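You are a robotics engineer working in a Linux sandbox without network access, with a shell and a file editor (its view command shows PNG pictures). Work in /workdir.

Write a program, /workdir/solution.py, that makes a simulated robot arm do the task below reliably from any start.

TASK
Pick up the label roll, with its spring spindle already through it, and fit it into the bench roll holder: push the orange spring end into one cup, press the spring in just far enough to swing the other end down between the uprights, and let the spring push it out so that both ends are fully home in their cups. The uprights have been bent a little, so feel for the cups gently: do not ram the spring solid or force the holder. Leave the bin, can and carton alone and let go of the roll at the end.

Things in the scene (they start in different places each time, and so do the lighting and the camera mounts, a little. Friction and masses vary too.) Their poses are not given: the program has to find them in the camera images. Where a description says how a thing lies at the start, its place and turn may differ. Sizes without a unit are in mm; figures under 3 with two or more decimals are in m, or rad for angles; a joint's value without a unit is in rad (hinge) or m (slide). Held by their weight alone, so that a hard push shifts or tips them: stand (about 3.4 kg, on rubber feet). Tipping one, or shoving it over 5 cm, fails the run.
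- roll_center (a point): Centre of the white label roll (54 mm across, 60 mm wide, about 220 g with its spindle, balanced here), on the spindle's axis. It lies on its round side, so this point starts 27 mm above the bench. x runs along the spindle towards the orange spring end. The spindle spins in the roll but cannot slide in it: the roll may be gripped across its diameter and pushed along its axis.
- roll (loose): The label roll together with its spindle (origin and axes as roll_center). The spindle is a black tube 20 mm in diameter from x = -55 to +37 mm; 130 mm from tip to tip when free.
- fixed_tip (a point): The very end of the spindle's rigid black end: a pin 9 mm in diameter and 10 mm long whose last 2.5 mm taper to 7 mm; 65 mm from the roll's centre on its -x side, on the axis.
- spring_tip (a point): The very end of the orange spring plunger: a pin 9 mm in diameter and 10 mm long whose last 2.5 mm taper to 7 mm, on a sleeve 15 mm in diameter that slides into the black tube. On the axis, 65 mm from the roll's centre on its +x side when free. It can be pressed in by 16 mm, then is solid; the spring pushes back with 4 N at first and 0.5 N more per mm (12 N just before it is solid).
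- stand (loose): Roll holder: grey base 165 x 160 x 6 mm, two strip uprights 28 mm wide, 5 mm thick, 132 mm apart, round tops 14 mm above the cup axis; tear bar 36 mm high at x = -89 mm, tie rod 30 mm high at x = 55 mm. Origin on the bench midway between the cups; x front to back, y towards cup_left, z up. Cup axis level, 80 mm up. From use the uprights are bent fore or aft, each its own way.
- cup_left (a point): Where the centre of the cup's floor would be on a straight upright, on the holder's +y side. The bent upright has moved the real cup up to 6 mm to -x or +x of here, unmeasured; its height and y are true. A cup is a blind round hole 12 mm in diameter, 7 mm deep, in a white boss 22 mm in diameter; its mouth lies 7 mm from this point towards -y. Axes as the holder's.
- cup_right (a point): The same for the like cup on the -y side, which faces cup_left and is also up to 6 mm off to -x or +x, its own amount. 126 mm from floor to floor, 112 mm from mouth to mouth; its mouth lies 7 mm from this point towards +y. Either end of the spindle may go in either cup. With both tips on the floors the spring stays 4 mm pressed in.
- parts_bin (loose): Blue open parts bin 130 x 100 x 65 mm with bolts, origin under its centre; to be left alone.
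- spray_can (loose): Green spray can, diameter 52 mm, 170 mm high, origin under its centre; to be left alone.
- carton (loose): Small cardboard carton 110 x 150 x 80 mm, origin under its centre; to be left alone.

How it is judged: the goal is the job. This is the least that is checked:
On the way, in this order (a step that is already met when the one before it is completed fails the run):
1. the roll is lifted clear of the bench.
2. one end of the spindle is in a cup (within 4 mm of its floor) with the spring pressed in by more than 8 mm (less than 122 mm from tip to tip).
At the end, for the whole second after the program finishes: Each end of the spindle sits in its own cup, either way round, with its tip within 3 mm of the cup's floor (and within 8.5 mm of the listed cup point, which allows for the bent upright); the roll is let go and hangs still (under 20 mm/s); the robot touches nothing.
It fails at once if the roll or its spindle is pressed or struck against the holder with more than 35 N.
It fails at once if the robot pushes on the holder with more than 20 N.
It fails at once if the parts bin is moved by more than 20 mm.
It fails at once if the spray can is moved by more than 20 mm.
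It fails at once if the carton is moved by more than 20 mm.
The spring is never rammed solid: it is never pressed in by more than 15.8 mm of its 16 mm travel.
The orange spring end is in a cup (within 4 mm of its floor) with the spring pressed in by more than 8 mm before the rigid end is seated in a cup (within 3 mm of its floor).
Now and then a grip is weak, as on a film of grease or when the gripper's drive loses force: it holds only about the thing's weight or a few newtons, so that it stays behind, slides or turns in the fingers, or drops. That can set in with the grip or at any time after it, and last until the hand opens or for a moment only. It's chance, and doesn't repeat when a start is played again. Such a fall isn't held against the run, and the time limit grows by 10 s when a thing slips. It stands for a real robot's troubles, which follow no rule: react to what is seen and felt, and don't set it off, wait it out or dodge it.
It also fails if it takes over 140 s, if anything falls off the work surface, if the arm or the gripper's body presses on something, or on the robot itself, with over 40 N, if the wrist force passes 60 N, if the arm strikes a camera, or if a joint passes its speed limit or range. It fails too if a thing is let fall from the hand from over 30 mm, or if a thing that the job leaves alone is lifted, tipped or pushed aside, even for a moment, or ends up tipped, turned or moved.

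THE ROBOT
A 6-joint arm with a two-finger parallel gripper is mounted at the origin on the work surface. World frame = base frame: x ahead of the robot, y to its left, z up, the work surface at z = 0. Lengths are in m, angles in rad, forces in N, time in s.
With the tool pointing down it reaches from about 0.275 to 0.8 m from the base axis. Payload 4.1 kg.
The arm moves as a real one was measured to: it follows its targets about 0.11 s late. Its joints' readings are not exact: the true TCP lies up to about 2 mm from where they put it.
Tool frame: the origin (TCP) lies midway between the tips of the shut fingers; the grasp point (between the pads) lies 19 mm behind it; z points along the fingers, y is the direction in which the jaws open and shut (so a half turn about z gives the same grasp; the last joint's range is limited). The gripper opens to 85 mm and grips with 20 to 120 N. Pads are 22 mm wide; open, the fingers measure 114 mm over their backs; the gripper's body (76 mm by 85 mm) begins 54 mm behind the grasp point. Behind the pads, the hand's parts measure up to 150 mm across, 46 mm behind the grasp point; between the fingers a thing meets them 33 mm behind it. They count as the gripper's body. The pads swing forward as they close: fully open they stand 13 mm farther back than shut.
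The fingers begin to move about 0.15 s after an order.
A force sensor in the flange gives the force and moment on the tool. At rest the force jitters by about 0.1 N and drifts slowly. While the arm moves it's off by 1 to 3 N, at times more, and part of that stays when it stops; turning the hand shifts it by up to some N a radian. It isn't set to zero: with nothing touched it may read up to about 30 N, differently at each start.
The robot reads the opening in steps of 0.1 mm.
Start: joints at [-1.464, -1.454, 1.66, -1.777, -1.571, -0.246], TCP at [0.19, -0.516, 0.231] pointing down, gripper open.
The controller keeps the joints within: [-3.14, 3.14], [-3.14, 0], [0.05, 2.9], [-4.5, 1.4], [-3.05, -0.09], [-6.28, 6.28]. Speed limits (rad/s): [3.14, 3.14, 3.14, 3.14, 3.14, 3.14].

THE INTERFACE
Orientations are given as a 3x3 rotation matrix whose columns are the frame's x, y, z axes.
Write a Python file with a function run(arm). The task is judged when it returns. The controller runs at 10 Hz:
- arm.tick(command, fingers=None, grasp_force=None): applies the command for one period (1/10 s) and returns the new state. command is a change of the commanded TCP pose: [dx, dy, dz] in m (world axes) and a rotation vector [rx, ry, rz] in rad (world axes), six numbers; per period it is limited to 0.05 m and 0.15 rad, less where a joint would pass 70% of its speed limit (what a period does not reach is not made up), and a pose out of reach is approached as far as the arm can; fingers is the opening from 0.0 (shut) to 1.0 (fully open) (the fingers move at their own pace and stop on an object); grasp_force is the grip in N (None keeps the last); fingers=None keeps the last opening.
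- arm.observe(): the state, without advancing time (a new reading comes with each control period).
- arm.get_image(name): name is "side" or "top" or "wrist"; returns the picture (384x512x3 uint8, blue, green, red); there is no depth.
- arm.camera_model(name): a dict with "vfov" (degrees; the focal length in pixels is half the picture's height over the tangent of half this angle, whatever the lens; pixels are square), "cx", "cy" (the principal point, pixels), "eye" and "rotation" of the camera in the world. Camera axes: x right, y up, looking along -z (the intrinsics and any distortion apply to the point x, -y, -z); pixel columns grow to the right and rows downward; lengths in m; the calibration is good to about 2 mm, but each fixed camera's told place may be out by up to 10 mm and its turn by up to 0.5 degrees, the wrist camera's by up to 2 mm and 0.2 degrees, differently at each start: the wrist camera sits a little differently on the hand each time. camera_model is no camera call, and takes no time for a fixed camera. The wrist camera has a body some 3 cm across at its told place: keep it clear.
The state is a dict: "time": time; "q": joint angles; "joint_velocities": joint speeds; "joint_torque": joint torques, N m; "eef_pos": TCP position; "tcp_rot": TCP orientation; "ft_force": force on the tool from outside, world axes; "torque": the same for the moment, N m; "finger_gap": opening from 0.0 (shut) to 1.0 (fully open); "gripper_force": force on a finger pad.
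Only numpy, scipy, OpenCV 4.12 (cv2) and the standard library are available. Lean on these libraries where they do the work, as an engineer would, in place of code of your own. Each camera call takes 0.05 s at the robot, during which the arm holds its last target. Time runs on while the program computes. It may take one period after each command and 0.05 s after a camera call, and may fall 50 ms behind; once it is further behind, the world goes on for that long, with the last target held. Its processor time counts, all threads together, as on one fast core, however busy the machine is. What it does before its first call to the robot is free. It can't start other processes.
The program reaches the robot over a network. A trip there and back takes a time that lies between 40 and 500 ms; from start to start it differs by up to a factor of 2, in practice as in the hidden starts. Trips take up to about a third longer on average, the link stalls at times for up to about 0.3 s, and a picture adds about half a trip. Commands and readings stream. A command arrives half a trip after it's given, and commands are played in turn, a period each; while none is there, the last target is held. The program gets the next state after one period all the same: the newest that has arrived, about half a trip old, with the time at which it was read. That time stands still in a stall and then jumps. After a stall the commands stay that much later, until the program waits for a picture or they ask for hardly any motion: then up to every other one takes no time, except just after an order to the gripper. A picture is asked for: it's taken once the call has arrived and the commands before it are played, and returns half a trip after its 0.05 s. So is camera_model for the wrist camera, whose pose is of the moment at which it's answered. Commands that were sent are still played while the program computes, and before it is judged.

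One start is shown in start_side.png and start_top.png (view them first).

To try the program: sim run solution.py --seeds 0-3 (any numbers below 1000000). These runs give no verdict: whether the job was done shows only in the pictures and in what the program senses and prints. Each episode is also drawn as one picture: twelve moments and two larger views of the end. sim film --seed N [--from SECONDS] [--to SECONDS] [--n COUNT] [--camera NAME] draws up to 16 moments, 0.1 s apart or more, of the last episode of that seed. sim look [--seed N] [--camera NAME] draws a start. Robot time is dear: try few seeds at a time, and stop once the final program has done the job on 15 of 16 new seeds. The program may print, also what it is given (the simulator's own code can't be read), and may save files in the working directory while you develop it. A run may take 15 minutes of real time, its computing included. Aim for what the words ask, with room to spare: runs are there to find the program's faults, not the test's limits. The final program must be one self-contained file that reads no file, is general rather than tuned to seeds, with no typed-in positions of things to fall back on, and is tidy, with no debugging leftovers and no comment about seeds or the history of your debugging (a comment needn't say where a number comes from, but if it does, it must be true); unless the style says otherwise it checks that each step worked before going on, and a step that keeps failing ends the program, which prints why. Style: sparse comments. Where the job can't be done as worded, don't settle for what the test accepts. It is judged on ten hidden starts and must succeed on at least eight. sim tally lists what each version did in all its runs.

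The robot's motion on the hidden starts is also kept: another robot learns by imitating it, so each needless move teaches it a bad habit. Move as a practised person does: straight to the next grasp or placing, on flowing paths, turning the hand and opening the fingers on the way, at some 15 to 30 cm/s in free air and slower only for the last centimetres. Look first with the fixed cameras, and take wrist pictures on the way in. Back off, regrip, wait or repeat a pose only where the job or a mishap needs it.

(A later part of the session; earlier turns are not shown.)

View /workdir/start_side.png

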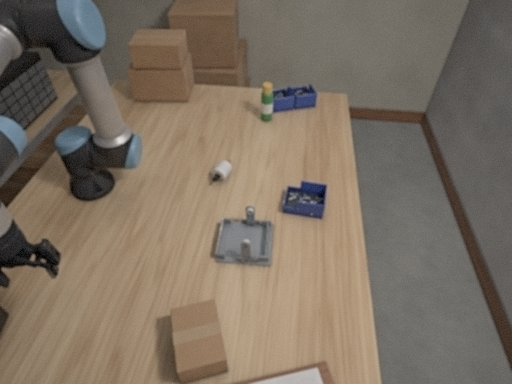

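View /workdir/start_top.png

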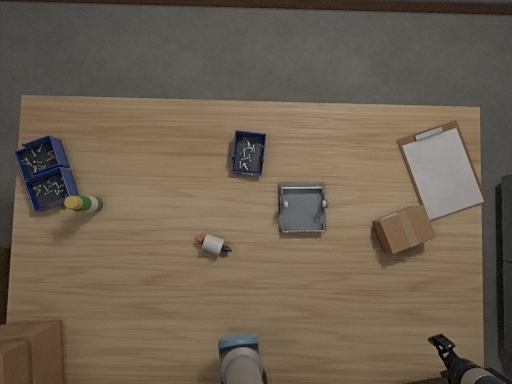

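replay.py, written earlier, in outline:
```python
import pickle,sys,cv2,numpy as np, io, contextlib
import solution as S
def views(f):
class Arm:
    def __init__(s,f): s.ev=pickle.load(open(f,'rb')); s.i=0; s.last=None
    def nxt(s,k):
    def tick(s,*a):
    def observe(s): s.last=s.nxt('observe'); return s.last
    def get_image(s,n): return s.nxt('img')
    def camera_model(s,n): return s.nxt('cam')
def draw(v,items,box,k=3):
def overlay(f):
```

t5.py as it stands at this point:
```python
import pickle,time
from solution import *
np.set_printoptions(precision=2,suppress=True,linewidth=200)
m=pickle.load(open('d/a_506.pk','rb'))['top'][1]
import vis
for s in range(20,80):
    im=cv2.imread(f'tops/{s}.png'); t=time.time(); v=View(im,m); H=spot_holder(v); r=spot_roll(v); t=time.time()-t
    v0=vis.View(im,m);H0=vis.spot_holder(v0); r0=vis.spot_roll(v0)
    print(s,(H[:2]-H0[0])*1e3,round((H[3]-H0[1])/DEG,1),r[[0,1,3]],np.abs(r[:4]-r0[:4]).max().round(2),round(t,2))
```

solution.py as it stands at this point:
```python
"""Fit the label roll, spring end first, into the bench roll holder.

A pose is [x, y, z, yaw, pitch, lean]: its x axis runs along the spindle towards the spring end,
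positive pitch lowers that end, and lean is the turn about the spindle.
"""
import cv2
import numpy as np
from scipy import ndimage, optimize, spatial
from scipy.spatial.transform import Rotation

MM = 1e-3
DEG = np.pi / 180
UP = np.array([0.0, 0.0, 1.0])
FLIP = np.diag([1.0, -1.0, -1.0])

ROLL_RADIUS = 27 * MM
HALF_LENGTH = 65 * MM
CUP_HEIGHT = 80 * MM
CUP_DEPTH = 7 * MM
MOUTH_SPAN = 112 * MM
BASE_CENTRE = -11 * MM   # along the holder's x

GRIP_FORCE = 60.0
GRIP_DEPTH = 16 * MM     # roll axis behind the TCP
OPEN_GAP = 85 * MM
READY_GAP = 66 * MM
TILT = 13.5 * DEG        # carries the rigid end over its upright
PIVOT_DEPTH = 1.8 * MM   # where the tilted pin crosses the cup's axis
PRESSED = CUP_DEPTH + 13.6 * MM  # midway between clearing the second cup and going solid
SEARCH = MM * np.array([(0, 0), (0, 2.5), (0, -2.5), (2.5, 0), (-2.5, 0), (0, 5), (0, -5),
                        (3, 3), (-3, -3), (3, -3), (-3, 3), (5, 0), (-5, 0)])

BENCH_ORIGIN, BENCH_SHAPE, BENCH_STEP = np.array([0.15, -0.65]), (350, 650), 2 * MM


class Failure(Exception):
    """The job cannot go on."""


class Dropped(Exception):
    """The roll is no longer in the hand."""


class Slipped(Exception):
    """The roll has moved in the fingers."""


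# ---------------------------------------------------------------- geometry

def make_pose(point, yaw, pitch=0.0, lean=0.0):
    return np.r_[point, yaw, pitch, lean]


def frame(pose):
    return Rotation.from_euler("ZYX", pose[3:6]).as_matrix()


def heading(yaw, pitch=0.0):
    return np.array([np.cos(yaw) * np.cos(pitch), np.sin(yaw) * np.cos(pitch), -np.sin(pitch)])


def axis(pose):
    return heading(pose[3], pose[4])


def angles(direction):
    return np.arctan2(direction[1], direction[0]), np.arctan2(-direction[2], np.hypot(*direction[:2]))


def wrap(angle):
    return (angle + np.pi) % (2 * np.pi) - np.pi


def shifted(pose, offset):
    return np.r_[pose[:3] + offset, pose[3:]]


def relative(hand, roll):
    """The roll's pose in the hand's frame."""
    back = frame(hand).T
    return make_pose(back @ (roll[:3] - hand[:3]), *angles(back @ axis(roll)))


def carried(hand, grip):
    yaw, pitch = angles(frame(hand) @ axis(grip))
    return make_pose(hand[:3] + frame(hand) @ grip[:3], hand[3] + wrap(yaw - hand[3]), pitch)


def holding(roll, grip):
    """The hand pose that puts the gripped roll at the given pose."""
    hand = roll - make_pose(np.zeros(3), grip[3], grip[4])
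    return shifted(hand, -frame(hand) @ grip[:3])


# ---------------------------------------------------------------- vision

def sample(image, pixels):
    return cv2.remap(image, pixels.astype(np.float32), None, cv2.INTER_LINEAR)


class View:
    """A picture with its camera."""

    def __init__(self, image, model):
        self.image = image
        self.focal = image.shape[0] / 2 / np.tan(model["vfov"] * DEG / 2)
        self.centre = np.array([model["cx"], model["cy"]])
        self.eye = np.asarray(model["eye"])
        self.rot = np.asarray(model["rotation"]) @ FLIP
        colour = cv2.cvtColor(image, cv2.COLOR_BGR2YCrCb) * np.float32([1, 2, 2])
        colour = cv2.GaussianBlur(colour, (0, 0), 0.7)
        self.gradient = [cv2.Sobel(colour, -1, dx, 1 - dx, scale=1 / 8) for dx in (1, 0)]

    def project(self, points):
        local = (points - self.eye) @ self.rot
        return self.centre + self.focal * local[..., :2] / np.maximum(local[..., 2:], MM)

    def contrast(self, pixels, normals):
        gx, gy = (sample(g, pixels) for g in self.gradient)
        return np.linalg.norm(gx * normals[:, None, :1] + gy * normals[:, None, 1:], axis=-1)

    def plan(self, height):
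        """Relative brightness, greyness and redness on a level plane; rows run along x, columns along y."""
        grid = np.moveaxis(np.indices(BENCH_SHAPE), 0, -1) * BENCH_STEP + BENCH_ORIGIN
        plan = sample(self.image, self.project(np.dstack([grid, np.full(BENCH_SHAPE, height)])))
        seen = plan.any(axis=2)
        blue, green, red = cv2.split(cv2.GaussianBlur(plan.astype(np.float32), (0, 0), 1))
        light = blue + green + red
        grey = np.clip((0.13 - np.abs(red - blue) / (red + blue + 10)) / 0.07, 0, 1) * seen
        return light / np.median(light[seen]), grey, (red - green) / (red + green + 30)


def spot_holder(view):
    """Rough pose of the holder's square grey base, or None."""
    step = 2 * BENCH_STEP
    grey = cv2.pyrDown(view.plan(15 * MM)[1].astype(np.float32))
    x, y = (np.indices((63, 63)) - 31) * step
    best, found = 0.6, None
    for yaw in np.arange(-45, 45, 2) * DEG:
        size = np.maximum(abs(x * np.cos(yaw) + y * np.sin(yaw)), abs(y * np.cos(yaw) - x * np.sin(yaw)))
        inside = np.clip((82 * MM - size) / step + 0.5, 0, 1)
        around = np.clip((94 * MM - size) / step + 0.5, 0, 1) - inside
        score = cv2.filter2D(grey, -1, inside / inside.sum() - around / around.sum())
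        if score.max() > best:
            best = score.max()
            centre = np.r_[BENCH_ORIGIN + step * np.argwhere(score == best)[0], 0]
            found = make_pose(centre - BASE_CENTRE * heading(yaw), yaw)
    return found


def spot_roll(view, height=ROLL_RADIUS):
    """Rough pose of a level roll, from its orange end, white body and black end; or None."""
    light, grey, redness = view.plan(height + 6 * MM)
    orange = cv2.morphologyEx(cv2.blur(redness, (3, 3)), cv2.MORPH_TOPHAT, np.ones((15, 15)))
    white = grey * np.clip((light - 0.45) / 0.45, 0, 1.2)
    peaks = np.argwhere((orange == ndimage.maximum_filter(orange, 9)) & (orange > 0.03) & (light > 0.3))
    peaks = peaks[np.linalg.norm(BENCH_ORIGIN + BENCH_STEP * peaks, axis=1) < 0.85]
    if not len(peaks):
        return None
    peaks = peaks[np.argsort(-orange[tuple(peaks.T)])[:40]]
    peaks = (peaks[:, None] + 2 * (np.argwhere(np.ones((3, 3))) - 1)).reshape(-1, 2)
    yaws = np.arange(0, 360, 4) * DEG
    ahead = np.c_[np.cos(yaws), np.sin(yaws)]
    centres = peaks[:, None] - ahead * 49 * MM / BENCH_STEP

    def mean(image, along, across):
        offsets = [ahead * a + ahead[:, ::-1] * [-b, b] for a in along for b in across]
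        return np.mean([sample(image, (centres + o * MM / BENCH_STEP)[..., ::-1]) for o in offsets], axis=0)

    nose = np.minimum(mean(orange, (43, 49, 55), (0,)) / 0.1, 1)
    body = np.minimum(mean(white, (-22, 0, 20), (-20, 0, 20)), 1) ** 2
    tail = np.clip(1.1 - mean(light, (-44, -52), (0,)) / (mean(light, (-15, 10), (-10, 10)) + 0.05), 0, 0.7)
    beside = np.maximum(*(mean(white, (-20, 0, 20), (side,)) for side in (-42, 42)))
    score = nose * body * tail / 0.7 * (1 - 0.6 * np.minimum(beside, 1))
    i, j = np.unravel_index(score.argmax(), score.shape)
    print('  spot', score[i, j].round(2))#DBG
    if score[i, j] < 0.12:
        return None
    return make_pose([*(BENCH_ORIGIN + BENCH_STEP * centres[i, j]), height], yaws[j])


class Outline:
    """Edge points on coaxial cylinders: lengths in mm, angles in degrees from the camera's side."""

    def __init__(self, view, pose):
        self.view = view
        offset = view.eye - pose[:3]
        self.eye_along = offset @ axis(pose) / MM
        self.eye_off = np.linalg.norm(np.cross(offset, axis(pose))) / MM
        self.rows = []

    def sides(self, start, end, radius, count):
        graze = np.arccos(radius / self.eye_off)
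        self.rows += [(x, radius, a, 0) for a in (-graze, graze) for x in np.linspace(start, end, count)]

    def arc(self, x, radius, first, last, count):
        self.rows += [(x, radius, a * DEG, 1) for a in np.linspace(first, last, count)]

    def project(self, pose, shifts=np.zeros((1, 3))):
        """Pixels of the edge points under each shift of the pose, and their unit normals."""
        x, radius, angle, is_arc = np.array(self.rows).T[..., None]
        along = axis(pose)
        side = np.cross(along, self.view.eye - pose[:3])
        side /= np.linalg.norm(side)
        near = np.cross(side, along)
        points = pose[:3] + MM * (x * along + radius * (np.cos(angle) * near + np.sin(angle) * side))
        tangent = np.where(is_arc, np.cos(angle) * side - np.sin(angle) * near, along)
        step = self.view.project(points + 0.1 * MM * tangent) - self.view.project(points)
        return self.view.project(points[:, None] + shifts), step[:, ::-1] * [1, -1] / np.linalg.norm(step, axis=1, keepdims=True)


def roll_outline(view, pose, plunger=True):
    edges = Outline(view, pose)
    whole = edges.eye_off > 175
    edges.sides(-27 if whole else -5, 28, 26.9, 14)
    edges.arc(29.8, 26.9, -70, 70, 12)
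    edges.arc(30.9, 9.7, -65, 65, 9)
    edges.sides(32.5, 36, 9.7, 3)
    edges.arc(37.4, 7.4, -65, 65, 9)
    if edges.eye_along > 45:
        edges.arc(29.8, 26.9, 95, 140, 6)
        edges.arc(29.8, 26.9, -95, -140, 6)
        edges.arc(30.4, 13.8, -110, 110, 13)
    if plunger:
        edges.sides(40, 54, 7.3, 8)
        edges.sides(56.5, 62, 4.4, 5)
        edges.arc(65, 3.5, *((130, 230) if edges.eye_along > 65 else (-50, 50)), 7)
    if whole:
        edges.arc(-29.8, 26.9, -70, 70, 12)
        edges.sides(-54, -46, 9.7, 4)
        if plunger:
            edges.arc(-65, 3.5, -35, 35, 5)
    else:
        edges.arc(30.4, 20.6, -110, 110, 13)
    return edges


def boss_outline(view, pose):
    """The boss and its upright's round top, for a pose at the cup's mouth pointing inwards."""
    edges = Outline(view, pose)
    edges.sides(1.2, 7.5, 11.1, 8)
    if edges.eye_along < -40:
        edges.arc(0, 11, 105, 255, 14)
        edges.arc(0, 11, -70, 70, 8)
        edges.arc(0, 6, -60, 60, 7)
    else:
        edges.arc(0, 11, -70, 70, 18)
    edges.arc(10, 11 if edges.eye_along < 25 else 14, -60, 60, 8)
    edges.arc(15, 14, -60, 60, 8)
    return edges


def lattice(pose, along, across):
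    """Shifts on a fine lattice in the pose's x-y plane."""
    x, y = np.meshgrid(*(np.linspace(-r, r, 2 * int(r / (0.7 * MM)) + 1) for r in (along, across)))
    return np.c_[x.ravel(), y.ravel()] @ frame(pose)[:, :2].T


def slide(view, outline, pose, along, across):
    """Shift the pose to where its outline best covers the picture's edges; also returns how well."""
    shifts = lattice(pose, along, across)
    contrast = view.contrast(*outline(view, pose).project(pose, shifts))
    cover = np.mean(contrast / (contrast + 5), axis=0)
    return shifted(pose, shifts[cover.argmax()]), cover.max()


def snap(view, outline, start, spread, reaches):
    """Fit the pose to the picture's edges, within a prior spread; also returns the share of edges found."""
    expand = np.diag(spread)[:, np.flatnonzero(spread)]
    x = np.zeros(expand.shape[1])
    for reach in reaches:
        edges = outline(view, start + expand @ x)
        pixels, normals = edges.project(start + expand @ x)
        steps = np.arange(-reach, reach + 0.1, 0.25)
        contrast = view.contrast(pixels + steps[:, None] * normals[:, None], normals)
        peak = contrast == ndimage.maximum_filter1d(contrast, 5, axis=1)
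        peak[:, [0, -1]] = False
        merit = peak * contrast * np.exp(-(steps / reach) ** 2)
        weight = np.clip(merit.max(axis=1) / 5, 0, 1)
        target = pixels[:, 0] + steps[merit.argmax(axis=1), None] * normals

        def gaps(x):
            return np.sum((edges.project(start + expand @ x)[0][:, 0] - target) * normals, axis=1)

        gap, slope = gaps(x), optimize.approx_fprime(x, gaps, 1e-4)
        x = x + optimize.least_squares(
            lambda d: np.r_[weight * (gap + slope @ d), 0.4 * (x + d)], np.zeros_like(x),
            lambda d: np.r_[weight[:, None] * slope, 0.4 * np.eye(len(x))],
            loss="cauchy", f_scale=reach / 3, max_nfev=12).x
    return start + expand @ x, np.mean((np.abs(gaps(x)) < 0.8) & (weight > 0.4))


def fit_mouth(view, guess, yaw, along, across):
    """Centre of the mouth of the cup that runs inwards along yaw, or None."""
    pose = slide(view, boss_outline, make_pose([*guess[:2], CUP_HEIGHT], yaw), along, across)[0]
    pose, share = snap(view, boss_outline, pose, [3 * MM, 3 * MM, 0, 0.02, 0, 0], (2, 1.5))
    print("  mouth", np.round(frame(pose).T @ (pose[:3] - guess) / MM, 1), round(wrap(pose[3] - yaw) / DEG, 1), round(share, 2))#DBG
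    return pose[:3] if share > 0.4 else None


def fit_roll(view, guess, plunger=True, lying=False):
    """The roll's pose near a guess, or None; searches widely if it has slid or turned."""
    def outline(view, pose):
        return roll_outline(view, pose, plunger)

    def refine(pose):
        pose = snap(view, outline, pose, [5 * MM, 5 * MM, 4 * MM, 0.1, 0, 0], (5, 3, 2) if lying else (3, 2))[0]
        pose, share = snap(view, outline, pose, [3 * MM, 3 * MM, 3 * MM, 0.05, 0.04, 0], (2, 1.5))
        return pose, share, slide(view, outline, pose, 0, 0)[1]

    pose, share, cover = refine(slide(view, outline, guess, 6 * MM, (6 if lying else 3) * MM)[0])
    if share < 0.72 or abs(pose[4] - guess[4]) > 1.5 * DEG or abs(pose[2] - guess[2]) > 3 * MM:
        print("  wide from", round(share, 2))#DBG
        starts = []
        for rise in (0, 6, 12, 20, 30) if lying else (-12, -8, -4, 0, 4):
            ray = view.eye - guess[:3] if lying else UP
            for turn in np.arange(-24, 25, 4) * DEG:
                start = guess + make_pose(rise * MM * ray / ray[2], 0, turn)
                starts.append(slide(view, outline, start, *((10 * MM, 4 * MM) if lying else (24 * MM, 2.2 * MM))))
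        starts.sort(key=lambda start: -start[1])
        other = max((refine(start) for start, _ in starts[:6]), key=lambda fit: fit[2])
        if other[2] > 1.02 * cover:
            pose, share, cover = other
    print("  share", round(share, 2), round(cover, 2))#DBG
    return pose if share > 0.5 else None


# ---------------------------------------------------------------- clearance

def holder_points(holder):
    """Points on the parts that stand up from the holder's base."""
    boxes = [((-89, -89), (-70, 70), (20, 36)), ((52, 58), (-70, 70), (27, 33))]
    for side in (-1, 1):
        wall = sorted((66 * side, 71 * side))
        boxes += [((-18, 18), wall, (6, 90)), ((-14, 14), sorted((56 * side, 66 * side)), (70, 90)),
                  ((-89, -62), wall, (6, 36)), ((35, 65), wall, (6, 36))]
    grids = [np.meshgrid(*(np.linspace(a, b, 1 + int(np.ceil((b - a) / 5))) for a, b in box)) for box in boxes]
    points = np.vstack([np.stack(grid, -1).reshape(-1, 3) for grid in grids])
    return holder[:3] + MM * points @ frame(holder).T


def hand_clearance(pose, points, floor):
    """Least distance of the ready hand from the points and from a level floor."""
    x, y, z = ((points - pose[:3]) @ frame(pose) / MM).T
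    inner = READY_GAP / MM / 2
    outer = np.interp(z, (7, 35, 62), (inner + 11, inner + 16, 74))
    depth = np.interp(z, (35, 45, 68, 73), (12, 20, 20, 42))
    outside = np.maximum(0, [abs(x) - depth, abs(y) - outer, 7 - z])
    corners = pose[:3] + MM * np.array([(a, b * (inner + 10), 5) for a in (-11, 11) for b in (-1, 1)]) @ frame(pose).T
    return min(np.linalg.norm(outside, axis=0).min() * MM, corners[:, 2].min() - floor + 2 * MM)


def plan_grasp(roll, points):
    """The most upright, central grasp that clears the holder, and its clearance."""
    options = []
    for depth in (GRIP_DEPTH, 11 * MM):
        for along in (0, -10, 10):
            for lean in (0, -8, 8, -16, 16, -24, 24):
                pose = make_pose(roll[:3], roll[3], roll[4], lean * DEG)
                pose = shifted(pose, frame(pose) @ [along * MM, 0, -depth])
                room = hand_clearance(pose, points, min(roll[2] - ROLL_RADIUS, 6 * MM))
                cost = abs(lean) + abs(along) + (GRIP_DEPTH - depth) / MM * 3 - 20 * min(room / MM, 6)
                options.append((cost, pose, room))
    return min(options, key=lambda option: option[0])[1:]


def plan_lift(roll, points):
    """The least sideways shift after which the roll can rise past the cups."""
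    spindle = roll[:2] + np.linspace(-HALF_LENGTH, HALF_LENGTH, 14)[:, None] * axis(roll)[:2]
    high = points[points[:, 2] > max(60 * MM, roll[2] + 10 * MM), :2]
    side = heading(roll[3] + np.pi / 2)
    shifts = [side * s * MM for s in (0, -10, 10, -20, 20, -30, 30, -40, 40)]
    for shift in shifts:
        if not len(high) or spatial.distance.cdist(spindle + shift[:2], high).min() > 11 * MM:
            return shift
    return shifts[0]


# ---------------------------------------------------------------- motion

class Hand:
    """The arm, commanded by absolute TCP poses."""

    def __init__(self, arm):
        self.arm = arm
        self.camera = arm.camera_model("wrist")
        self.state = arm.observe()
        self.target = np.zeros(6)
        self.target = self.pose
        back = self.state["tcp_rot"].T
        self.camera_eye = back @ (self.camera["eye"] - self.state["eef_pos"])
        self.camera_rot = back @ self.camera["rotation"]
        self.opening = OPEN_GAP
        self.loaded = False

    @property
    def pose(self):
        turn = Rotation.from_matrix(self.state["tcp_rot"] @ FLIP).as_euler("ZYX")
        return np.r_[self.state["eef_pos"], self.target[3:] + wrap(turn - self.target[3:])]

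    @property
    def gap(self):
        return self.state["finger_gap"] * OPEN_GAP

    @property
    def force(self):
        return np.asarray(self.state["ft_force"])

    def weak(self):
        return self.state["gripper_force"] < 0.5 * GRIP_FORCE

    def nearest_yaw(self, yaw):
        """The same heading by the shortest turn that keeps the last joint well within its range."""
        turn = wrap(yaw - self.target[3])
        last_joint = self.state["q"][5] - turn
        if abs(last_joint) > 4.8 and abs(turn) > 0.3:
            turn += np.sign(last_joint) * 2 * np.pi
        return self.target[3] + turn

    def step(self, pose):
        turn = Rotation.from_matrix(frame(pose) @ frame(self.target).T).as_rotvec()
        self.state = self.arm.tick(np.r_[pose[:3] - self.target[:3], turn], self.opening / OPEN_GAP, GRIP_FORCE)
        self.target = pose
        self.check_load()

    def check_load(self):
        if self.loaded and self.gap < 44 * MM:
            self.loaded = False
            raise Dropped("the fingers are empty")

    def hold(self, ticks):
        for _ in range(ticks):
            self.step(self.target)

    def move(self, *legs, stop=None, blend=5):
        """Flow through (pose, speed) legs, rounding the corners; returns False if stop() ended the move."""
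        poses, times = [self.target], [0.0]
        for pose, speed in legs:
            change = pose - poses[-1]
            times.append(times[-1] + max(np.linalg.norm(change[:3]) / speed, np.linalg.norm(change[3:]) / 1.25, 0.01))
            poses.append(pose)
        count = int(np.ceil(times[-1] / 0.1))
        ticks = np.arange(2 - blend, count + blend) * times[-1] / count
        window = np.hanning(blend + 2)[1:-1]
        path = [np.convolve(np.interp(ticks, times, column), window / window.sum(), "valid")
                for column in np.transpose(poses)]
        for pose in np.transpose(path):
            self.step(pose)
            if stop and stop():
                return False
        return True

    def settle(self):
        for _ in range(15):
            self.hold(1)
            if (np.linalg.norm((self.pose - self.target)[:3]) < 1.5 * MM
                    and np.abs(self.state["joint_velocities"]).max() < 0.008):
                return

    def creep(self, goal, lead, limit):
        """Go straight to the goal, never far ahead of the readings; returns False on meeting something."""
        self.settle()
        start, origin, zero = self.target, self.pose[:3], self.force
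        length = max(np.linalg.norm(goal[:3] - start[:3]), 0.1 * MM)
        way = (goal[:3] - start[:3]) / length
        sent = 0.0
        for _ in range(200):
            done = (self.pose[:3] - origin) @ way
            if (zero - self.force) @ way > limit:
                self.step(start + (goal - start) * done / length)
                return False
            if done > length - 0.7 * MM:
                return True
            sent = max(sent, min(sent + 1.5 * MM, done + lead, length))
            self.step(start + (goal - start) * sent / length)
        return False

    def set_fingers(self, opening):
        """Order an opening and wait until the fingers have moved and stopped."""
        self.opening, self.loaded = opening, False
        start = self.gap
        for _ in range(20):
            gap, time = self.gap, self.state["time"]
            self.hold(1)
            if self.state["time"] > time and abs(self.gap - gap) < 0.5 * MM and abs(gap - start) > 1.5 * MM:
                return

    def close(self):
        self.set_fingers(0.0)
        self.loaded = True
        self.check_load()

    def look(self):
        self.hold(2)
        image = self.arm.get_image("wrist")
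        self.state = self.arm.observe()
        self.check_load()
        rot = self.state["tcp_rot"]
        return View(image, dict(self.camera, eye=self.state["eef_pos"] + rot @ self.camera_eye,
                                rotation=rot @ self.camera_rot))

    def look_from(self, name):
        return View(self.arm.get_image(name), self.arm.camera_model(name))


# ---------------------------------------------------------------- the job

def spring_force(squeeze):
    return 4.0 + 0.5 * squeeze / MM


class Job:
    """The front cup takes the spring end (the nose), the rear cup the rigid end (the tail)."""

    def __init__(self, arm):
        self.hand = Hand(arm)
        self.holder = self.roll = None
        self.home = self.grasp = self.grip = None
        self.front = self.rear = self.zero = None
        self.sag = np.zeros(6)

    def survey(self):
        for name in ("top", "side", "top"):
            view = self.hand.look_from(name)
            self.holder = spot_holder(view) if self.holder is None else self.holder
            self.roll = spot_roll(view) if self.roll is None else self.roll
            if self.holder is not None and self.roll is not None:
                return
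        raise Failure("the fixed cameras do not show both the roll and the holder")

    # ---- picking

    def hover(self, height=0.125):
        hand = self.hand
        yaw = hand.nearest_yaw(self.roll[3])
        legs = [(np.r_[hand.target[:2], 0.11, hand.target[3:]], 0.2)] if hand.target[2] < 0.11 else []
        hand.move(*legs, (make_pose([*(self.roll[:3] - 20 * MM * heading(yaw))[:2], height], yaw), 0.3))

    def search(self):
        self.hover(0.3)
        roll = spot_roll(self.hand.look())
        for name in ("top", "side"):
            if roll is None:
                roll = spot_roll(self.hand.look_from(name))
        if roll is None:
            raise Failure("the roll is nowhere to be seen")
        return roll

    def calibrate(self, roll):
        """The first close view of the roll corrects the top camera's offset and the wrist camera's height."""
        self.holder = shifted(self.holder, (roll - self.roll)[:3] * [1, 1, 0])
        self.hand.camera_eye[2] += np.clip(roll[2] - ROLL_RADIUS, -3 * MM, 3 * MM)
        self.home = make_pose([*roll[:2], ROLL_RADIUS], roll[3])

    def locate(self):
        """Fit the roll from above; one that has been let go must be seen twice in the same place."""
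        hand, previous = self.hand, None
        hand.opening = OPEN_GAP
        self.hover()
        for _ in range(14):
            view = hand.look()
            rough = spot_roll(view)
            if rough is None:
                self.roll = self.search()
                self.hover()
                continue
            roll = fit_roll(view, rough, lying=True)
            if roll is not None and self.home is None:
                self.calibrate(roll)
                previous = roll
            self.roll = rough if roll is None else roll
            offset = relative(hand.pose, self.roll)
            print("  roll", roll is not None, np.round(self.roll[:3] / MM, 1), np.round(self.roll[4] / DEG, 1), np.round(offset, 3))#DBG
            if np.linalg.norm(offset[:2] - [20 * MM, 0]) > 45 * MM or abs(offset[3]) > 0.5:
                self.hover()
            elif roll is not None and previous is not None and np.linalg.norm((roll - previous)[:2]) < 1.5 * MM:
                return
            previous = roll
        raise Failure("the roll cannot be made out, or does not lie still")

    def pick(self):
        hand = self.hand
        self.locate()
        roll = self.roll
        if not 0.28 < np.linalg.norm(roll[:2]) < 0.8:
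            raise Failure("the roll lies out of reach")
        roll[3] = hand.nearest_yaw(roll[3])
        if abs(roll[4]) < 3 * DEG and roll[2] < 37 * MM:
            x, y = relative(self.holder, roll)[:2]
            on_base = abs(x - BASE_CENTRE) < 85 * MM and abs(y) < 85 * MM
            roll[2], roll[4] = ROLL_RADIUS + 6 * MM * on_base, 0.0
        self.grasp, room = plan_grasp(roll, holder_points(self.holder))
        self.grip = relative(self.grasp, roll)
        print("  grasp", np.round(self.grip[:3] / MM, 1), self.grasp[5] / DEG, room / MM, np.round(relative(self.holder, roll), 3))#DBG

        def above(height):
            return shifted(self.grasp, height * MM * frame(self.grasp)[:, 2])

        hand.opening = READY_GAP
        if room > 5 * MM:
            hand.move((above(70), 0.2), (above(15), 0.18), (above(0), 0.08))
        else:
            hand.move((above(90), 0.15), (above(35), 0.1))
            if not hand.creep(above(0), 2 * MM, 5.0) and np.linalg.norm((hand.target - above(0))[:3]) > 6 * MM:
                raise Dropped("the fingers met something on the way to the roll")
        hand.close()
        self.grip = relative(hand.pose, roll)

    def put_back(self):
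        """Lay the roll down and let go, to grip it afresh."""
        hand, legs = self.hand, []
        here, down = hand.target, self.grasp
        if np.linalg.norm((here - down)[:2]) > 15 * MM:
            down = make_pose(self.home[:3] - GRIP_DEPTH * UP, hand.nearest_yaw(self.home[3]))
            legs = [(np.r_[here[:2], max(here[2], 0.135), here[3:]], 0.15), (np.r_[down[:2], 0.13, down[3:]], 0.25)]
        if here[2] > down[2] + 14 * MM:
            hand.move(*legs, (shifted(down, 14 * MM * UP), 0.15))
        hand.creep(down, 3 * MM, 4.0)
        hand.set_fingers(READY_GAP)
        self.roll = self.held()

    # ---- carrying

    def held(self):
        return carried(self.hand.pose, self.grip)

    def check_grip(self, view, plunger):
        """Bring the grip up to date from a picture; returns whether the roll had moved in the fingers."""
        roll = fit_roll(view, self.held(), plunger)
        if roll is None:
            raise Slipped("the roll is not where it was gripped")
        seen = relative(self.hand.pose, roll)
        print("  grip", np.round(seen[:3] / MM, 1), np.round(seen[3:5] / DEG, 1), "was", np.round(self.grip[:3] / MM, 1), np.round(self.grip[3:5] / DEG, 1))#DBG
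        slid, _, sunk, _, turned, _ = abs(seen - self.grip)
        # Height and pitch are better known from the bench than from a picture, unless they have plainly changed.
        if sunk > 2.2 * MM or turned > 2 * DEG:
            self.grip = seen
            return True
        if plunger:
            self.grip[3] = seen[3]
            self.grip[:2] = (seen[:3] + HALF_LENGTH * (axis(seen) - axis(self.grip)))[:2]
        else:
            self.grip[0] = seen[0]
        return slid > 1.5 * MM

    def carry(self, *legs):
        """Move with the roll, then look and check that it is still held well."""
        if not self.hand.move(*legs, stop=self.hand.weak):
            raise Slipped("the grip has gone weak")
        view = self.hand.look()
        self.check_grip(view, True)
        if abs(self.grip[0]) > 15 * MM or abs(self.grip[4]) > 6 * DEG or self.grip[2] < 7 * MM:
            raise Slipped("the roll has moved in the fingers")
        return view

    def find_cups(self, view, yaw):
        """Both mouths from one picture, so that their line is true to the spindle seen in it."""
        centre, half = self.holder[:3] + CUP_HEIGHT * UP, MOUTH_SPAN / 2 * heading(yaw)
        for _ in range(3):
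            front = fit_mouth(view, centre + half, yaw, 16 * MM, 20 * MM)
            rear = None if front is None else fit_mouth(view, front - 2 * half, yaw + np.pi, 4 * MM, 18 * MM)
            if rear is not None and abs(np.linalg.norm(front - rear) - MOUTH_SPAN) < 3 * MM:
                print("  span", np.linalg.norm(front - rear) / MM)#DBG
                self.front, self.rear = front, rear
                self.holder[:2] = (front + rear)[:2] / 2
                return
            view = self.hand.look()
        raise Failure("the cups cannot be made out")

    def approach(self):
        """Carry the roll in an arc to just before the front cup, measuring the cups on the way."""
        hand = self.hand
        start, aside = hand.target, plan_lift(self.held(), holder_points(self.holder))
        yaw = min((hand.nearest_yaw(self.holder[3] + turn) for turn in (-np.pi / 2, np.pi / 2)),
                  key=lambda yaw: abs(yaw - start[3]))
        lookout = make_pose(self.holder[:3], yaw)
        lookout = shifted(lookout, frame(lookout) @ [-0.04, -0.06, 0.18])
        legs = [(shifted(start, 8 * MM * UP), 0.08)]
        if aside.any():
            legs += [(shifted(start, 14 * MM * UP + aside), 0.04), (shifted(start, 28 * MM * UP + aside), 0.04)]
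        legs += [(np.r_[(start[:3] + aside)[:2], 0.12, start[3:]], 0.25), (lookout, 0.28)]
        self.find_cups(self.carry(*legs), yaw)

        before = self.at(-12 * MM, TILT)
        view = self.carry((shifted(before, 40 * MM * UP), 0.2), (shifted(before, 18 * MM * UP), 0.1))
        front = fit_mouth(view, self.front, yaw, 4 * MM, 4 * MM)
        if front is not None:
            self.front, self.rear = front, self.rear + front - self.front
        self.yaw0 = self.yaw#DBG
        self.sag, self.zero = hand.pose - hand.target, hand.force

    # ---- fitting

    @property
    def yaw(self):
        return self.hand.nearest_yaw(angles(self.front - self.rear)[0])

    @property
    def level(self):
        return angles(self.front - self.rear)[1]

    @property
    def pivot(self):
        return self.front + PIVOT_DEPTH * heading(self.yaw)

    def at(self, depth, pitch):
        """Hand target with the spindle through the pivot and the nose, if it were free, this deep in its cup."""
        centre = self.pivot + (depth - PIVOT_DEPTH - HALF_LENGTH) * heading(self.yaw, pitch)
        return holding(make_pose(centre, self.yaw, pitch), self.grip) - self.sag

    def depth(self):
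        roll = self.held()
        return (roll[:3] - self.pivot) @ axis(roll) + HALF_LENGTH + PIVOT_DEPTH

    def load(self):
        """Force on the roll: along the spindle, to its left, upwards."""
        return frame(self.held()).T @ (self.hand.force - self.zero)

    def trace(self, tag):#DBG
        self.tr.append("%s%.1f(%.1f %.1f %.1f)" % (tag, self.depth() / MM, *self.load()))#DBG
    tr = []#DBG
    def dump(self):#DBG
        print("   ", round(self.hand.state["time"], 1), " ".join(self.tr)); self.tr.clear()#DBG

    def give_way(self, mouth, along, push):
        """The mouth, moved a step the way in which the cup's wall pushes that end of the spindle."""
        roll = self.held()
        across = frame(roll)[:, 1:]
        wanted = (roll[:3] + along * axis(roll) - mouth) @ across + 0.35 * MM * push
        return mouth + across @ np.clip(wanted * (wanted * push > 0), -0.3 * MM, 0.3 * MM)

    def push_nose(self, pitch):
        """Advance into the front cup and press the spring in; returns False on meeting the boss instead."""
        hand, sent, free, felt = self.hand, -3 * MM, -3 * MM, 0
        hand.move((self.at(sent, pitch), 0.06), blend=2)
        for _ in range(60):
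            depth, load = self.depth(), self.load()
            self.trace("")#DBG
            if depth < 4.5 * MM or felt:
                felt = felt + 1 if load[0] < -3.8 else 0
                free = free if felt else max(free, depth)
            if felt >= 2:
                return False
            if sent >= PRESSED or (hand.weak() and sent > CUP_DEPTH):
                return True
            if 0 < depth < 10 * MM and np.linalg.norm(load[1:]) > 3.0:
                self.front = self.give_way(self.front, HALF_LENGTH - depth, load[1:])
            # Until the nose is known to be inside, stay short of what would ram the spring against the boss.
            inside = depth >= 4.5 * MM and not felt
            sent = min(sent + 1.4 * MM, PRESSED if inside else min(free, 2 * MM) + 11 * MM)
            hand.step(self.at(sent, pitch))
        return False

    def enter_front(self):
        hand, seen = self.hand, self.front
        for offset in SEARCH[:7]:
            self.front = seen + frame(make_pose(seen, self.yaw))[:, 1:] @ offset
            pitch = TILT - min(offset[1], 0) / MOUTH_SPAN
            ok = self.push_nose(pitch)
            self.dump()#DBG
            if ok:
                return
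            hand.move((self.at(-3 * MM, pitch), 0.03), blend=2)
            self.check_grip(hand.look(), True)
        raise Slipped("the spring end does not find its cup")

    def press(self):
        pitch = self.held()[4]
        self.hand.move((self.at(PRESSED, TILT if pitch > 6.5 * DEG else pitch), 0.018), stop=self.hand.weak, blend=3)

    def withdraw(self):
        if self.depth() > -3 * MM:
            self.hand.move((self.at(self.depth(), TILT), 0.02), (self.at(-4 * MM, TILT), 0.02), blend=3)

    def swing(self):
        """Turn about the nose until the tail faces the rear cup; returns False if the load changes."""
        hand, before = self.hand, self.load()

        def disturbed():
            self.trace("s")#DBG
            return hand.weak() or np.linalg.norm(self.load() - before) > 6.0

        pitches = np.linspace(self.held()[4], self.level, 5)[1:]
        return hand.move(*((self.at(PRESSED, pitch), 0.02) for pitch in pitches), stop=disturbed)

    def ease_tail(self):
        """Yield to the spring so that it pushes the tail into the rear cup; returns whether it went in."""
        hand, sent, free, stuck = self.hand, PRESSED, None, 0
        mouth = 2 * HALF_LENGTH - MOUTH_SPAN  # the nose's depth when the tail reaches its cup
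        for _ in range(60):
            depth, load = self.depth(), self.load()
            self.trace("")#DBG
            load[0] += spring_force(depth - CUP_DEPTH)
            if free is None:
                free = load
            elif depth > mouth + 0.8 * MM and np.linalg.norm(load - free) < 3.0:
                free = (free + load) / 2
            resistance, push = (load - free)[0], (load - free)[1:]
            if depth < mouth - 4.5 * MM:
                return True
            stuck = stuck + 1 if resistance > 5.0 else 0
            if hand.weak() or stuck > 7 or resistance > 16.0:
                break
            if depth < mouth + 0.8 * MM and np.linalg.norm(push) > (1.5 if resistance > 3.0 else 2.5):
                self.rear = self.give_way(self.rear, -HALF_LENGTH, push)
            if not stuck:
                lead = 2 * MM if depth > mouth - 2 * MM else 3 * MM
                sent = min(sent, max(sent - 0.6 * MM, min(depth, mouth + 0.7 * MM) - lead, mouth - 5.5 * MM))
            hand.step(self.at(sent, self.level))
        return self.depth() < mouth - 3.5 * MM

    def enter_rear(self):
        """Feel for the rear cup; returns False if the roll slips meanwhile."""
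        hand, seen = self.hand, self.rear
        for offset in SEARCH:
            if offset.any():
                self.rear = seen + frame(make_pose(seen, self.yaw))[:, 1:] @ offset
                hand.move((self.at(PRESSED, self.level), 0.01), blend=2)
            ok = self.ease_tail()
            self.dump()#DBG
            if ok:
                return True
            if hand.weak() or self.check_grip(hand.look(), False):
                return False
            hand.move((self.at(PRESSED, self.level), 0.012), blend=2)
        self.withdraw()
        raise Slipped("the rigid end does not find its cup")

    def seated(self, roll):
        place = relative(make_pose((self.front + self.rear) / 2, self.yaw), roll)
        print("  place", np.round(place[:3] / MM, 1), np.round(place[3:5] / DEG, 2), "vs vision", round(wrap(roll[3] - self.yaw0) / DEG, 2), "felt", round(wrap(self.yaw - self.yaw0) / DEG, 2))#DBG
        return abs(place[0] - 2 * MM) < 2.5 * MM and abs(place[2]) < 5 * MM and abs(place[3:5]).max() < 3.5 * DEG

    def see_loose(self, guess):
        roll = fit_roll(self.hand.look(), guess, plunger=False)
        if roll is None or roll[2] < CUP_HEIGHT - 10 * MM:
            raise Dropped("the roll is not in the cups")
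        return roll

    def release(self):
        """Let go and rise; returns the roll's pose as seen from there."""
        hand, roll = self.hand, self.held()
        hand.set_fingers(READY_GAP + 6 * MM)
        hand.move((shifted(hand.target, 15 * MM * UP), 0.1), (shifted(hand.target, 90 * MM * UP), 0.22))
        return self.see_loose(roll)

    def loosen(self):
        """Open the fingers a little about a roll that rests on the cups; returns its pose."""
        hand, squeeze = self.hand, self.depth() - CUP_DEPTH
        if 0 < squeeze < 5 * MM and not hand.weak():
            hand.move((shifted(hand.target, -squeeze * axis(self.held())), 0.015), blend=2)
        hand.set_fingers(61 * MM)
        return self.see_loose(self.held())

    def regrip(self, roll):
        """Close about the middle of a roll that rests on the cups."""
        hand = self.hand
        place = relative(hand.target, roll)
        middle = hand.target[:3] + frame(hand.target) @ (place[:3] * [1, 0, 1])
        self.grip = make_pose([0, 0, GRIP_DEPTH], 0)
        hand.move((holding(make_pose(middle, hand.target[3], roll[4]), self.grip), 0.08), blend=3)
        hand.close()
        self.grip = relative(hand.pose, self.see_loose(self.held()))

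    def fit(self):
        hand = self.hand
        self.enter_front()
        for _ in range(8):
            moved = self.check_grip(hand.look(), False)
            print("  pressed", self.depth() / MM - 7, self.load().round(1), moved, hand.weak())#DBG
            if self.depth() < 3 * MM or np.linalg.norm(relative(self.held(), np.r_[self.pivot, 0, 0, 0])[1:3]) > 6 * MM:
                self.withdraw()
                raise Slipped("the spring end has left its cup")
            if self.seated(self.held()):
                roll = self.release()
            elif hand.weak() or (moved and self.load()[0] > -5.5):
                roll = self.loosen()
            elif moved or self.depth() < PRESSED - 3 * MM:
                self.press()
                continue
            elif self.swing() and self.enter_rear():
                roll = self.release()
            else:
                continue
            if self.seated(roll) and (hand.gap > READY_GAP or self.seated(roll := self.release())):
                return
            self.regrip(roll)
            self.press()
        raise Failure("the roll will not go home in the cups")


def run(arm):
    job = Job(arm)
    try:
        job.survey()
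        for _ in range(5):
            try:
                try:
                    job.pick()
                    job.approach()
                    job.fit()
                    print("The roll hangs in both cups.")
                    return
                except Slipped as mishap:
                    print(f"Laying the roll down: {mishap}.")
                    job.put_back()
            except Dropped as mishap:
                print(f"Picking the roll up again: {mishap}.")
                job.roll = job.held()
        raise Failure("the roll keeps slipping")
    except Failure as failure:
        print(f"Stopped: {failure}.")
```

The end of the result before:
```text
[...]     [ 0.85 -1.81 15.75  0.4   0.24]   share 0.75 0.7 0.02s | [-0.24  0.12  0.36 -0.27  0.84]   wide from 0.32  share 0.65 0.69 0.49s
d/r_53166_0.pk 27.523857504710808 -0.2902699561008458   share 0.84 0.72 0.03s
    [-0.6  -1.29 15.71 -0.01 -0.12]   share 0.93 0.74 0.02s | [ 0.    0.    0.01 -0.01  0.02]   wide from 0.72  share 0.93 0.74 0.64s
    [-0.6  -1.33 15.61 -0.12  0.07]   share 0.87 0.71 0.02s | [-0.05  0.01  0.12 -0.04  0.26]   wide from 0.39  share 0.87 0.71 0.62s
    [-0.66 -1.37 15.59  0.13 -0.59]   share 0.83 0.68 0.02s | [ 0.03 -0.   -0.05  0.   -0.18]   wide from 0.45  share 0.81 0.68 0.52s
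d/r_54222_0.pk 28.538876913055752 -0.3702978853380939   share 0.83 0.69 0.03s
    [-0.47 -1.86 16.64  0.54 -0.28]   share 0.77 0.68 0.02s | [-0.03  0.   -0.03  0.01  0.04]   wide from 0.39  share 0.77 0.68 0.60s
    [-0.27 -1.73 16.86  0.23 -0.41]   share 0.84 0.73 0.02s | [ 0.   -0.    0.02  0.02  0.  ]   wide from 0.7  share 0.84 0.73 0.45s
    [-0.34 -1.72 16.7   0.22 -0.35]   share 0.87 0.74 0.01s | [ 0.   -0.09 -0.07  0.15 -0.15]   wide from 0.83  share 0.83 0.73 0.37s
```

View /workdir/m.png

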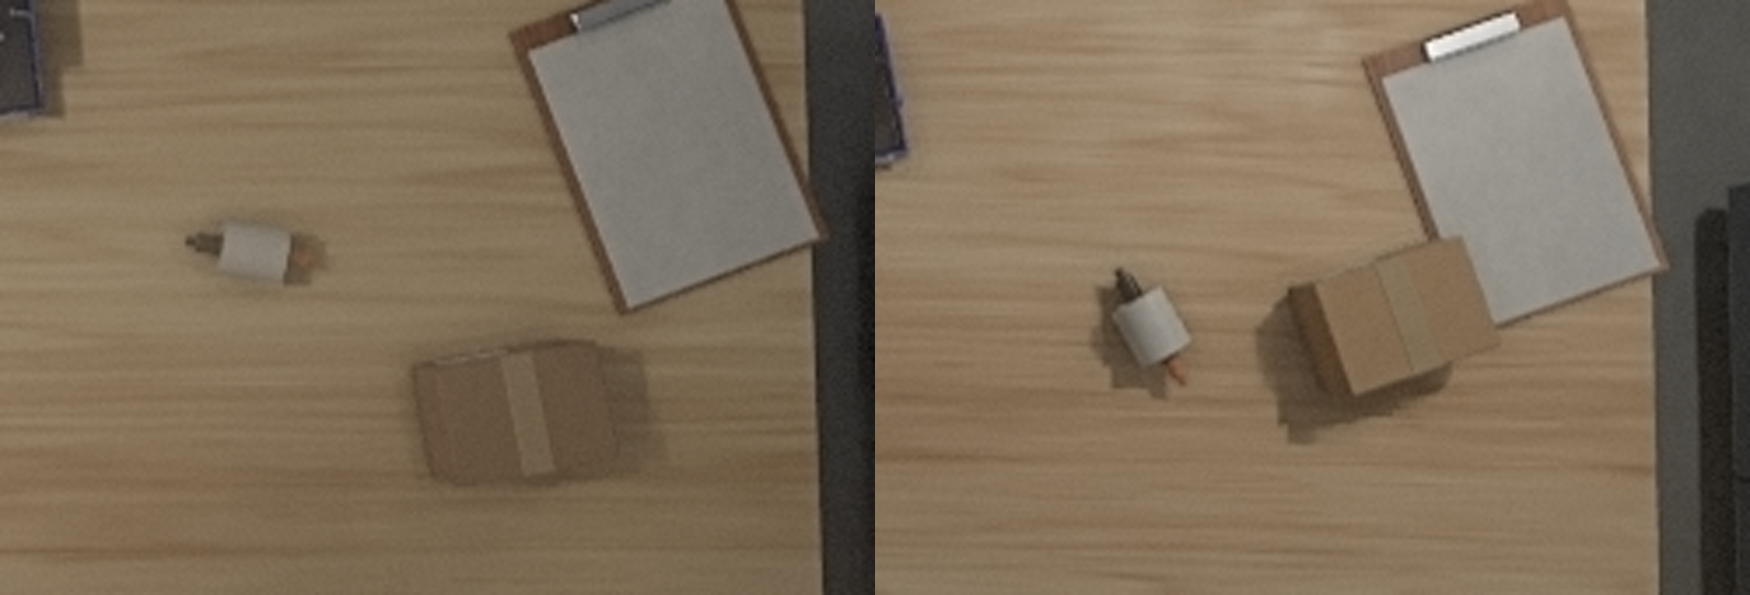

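```bash
cd /workdir; python3 - <<'E'
s=open('solution.py').read()
def rep(a,b):
    global s
    assert s.count(a)==1,(a,s.count(a)); s=s.replace(a,b)
rep('''        grey = np.clip((0.13 - np.abs(red - blue) / (red + blue + 10)) / 0.07, 0, 1) * seen
''','''        tint = np.abs(red - blue) / (red + blue + 10)
        grey = np.clip((np.percentile(tint[seen], 65) - 0.05 - tint) / 0.06, 0, 1) * seen
''')
rep('''    peaks = peaks[np.linalg.norm(BENCH_ORIGIN + BENCH_STEP * peaks, axis=1) < 0.85]
''','''    peaks = peaks[np.linalg.norm(BENCH_ORIGIN + BENCH_STEP * peaks, axis=1) < 0.82]
''')
rep("(orange > 0.03)","(orange > 0.02)"); rep("[:40]]","[:100]]")
rep("print('  spot', score[i, j].round(2))#DBG","print('  spot', *(a[i, j].round(2) for a in (score, nose, body, tail, beside)))#DBG")
open('solution.py','w').write(s)
E
for s in $(seq 80 139); do f=$(sim look --seed $s --camera top | awk '{print $2}'); mv $f tops/$s.png; done
cat > t5.py <<'E'
from replay import *
from solution import *
import time
m=pickle.load(open('d/a_506.pk','rb'))['top'][1]; R=[]
for s in range(20,140):
    im=cv2.imread(f'tops/{s}.png'); b=io.StringIO(); t=time.time()
    with contextlib.redirect_stdout(b): v=View(im,m); H=spot_holder(v); r=spot_roll(v)
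    t=time.time()-t
    if H is None or r is None: print('MISS',s,H,r,b.getvalue()); continue
    a,c=v.project(np.array([r[:3],r[:3]+.1*axis(r)])).astype(int); cv2.line(im,a,c,(0,0,255))
    p=H[:3]+.015*UP;a,c=v.project(np.array([p,p+.1*axis(H)])).astype(int); cv2.line(im,a,c,(0,255,0))
    R.append((b.getvalue().strip(),s,r[:2],round(t,2),np.linalg.norm((r-H)[:2]).round(2),im[130:280,100:400]))
R.sort(key=lambda r:r[0])
for r in R[:12]: print(*r[:5])
print(sorted((r[4],r[1]) for r in R)[:6])
ims=[r[5] for r in R if r[1]>=80 or r[1]==71]; ims+=[ims[0]*0]*(-len(ims)%6)
cv2.imwrite('m.png',np.vstack([np.hstack(ims[i:i+6]) for i in range(0,len(ims),6)]))
E
python3 t5.py
```

View /workdir/m.png

```text
spot 0.29 0.39 0.91 0.58 0.0 71 [ 0.62 -0.27] 0.21 0.45
spot 0.51 0.59 0.88 0.68 0.0 34 [ 0.55 -0.28] 0.21 0.53
spot 0.52 0.55 1.0 0.66 0.0 100 [ 0.56 -0.27] 0.21 0.43
spot 0.54 0.54 1.0 0.7 0.0 116 [ 0.65 -0.2 ] 0.22 0.47
spot 0.58 0.58 1.0 0.7 0.0 26 [ 0.51 -0.17] 0.22 0.29
spot 0.59 0.6 1.0 0.7 0.0 138 [ 0.54 -0.25] 0.21 0.41
spot 0.59 0.62 0.96 0.7 0.0 38 [ 0.66 -0.32] 0.21 0.4
spot 0.6 0.6 1.0 0.7 0.0 90 [ 0.44 -0.3 ] 0.22 0.46
spot 0.6 0.63 0.95 0.7 0.0 24 [0.63 0.17] 0.26 0.43
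spot 0.6 0.66 0.97 0.66 0.0 102 [ 0.46 -0.19] 0.21 0.5
spot 0.6 0.68 1.0 0.62 0.0 42 [ 0.62 -0.19] 0.21 0.31
spot 0.61 0.61 1.0 0.7 0.0 86 [ 0.47 -0.26] 0.22 0.35
[(np.float64(0.14), 61), (np.float64(0.19), 66), (np.float64(0.2), 44), (np.float64(0.2), 79), (np.float64(0.24), 32), (np.float64(0.25), 28)]
```

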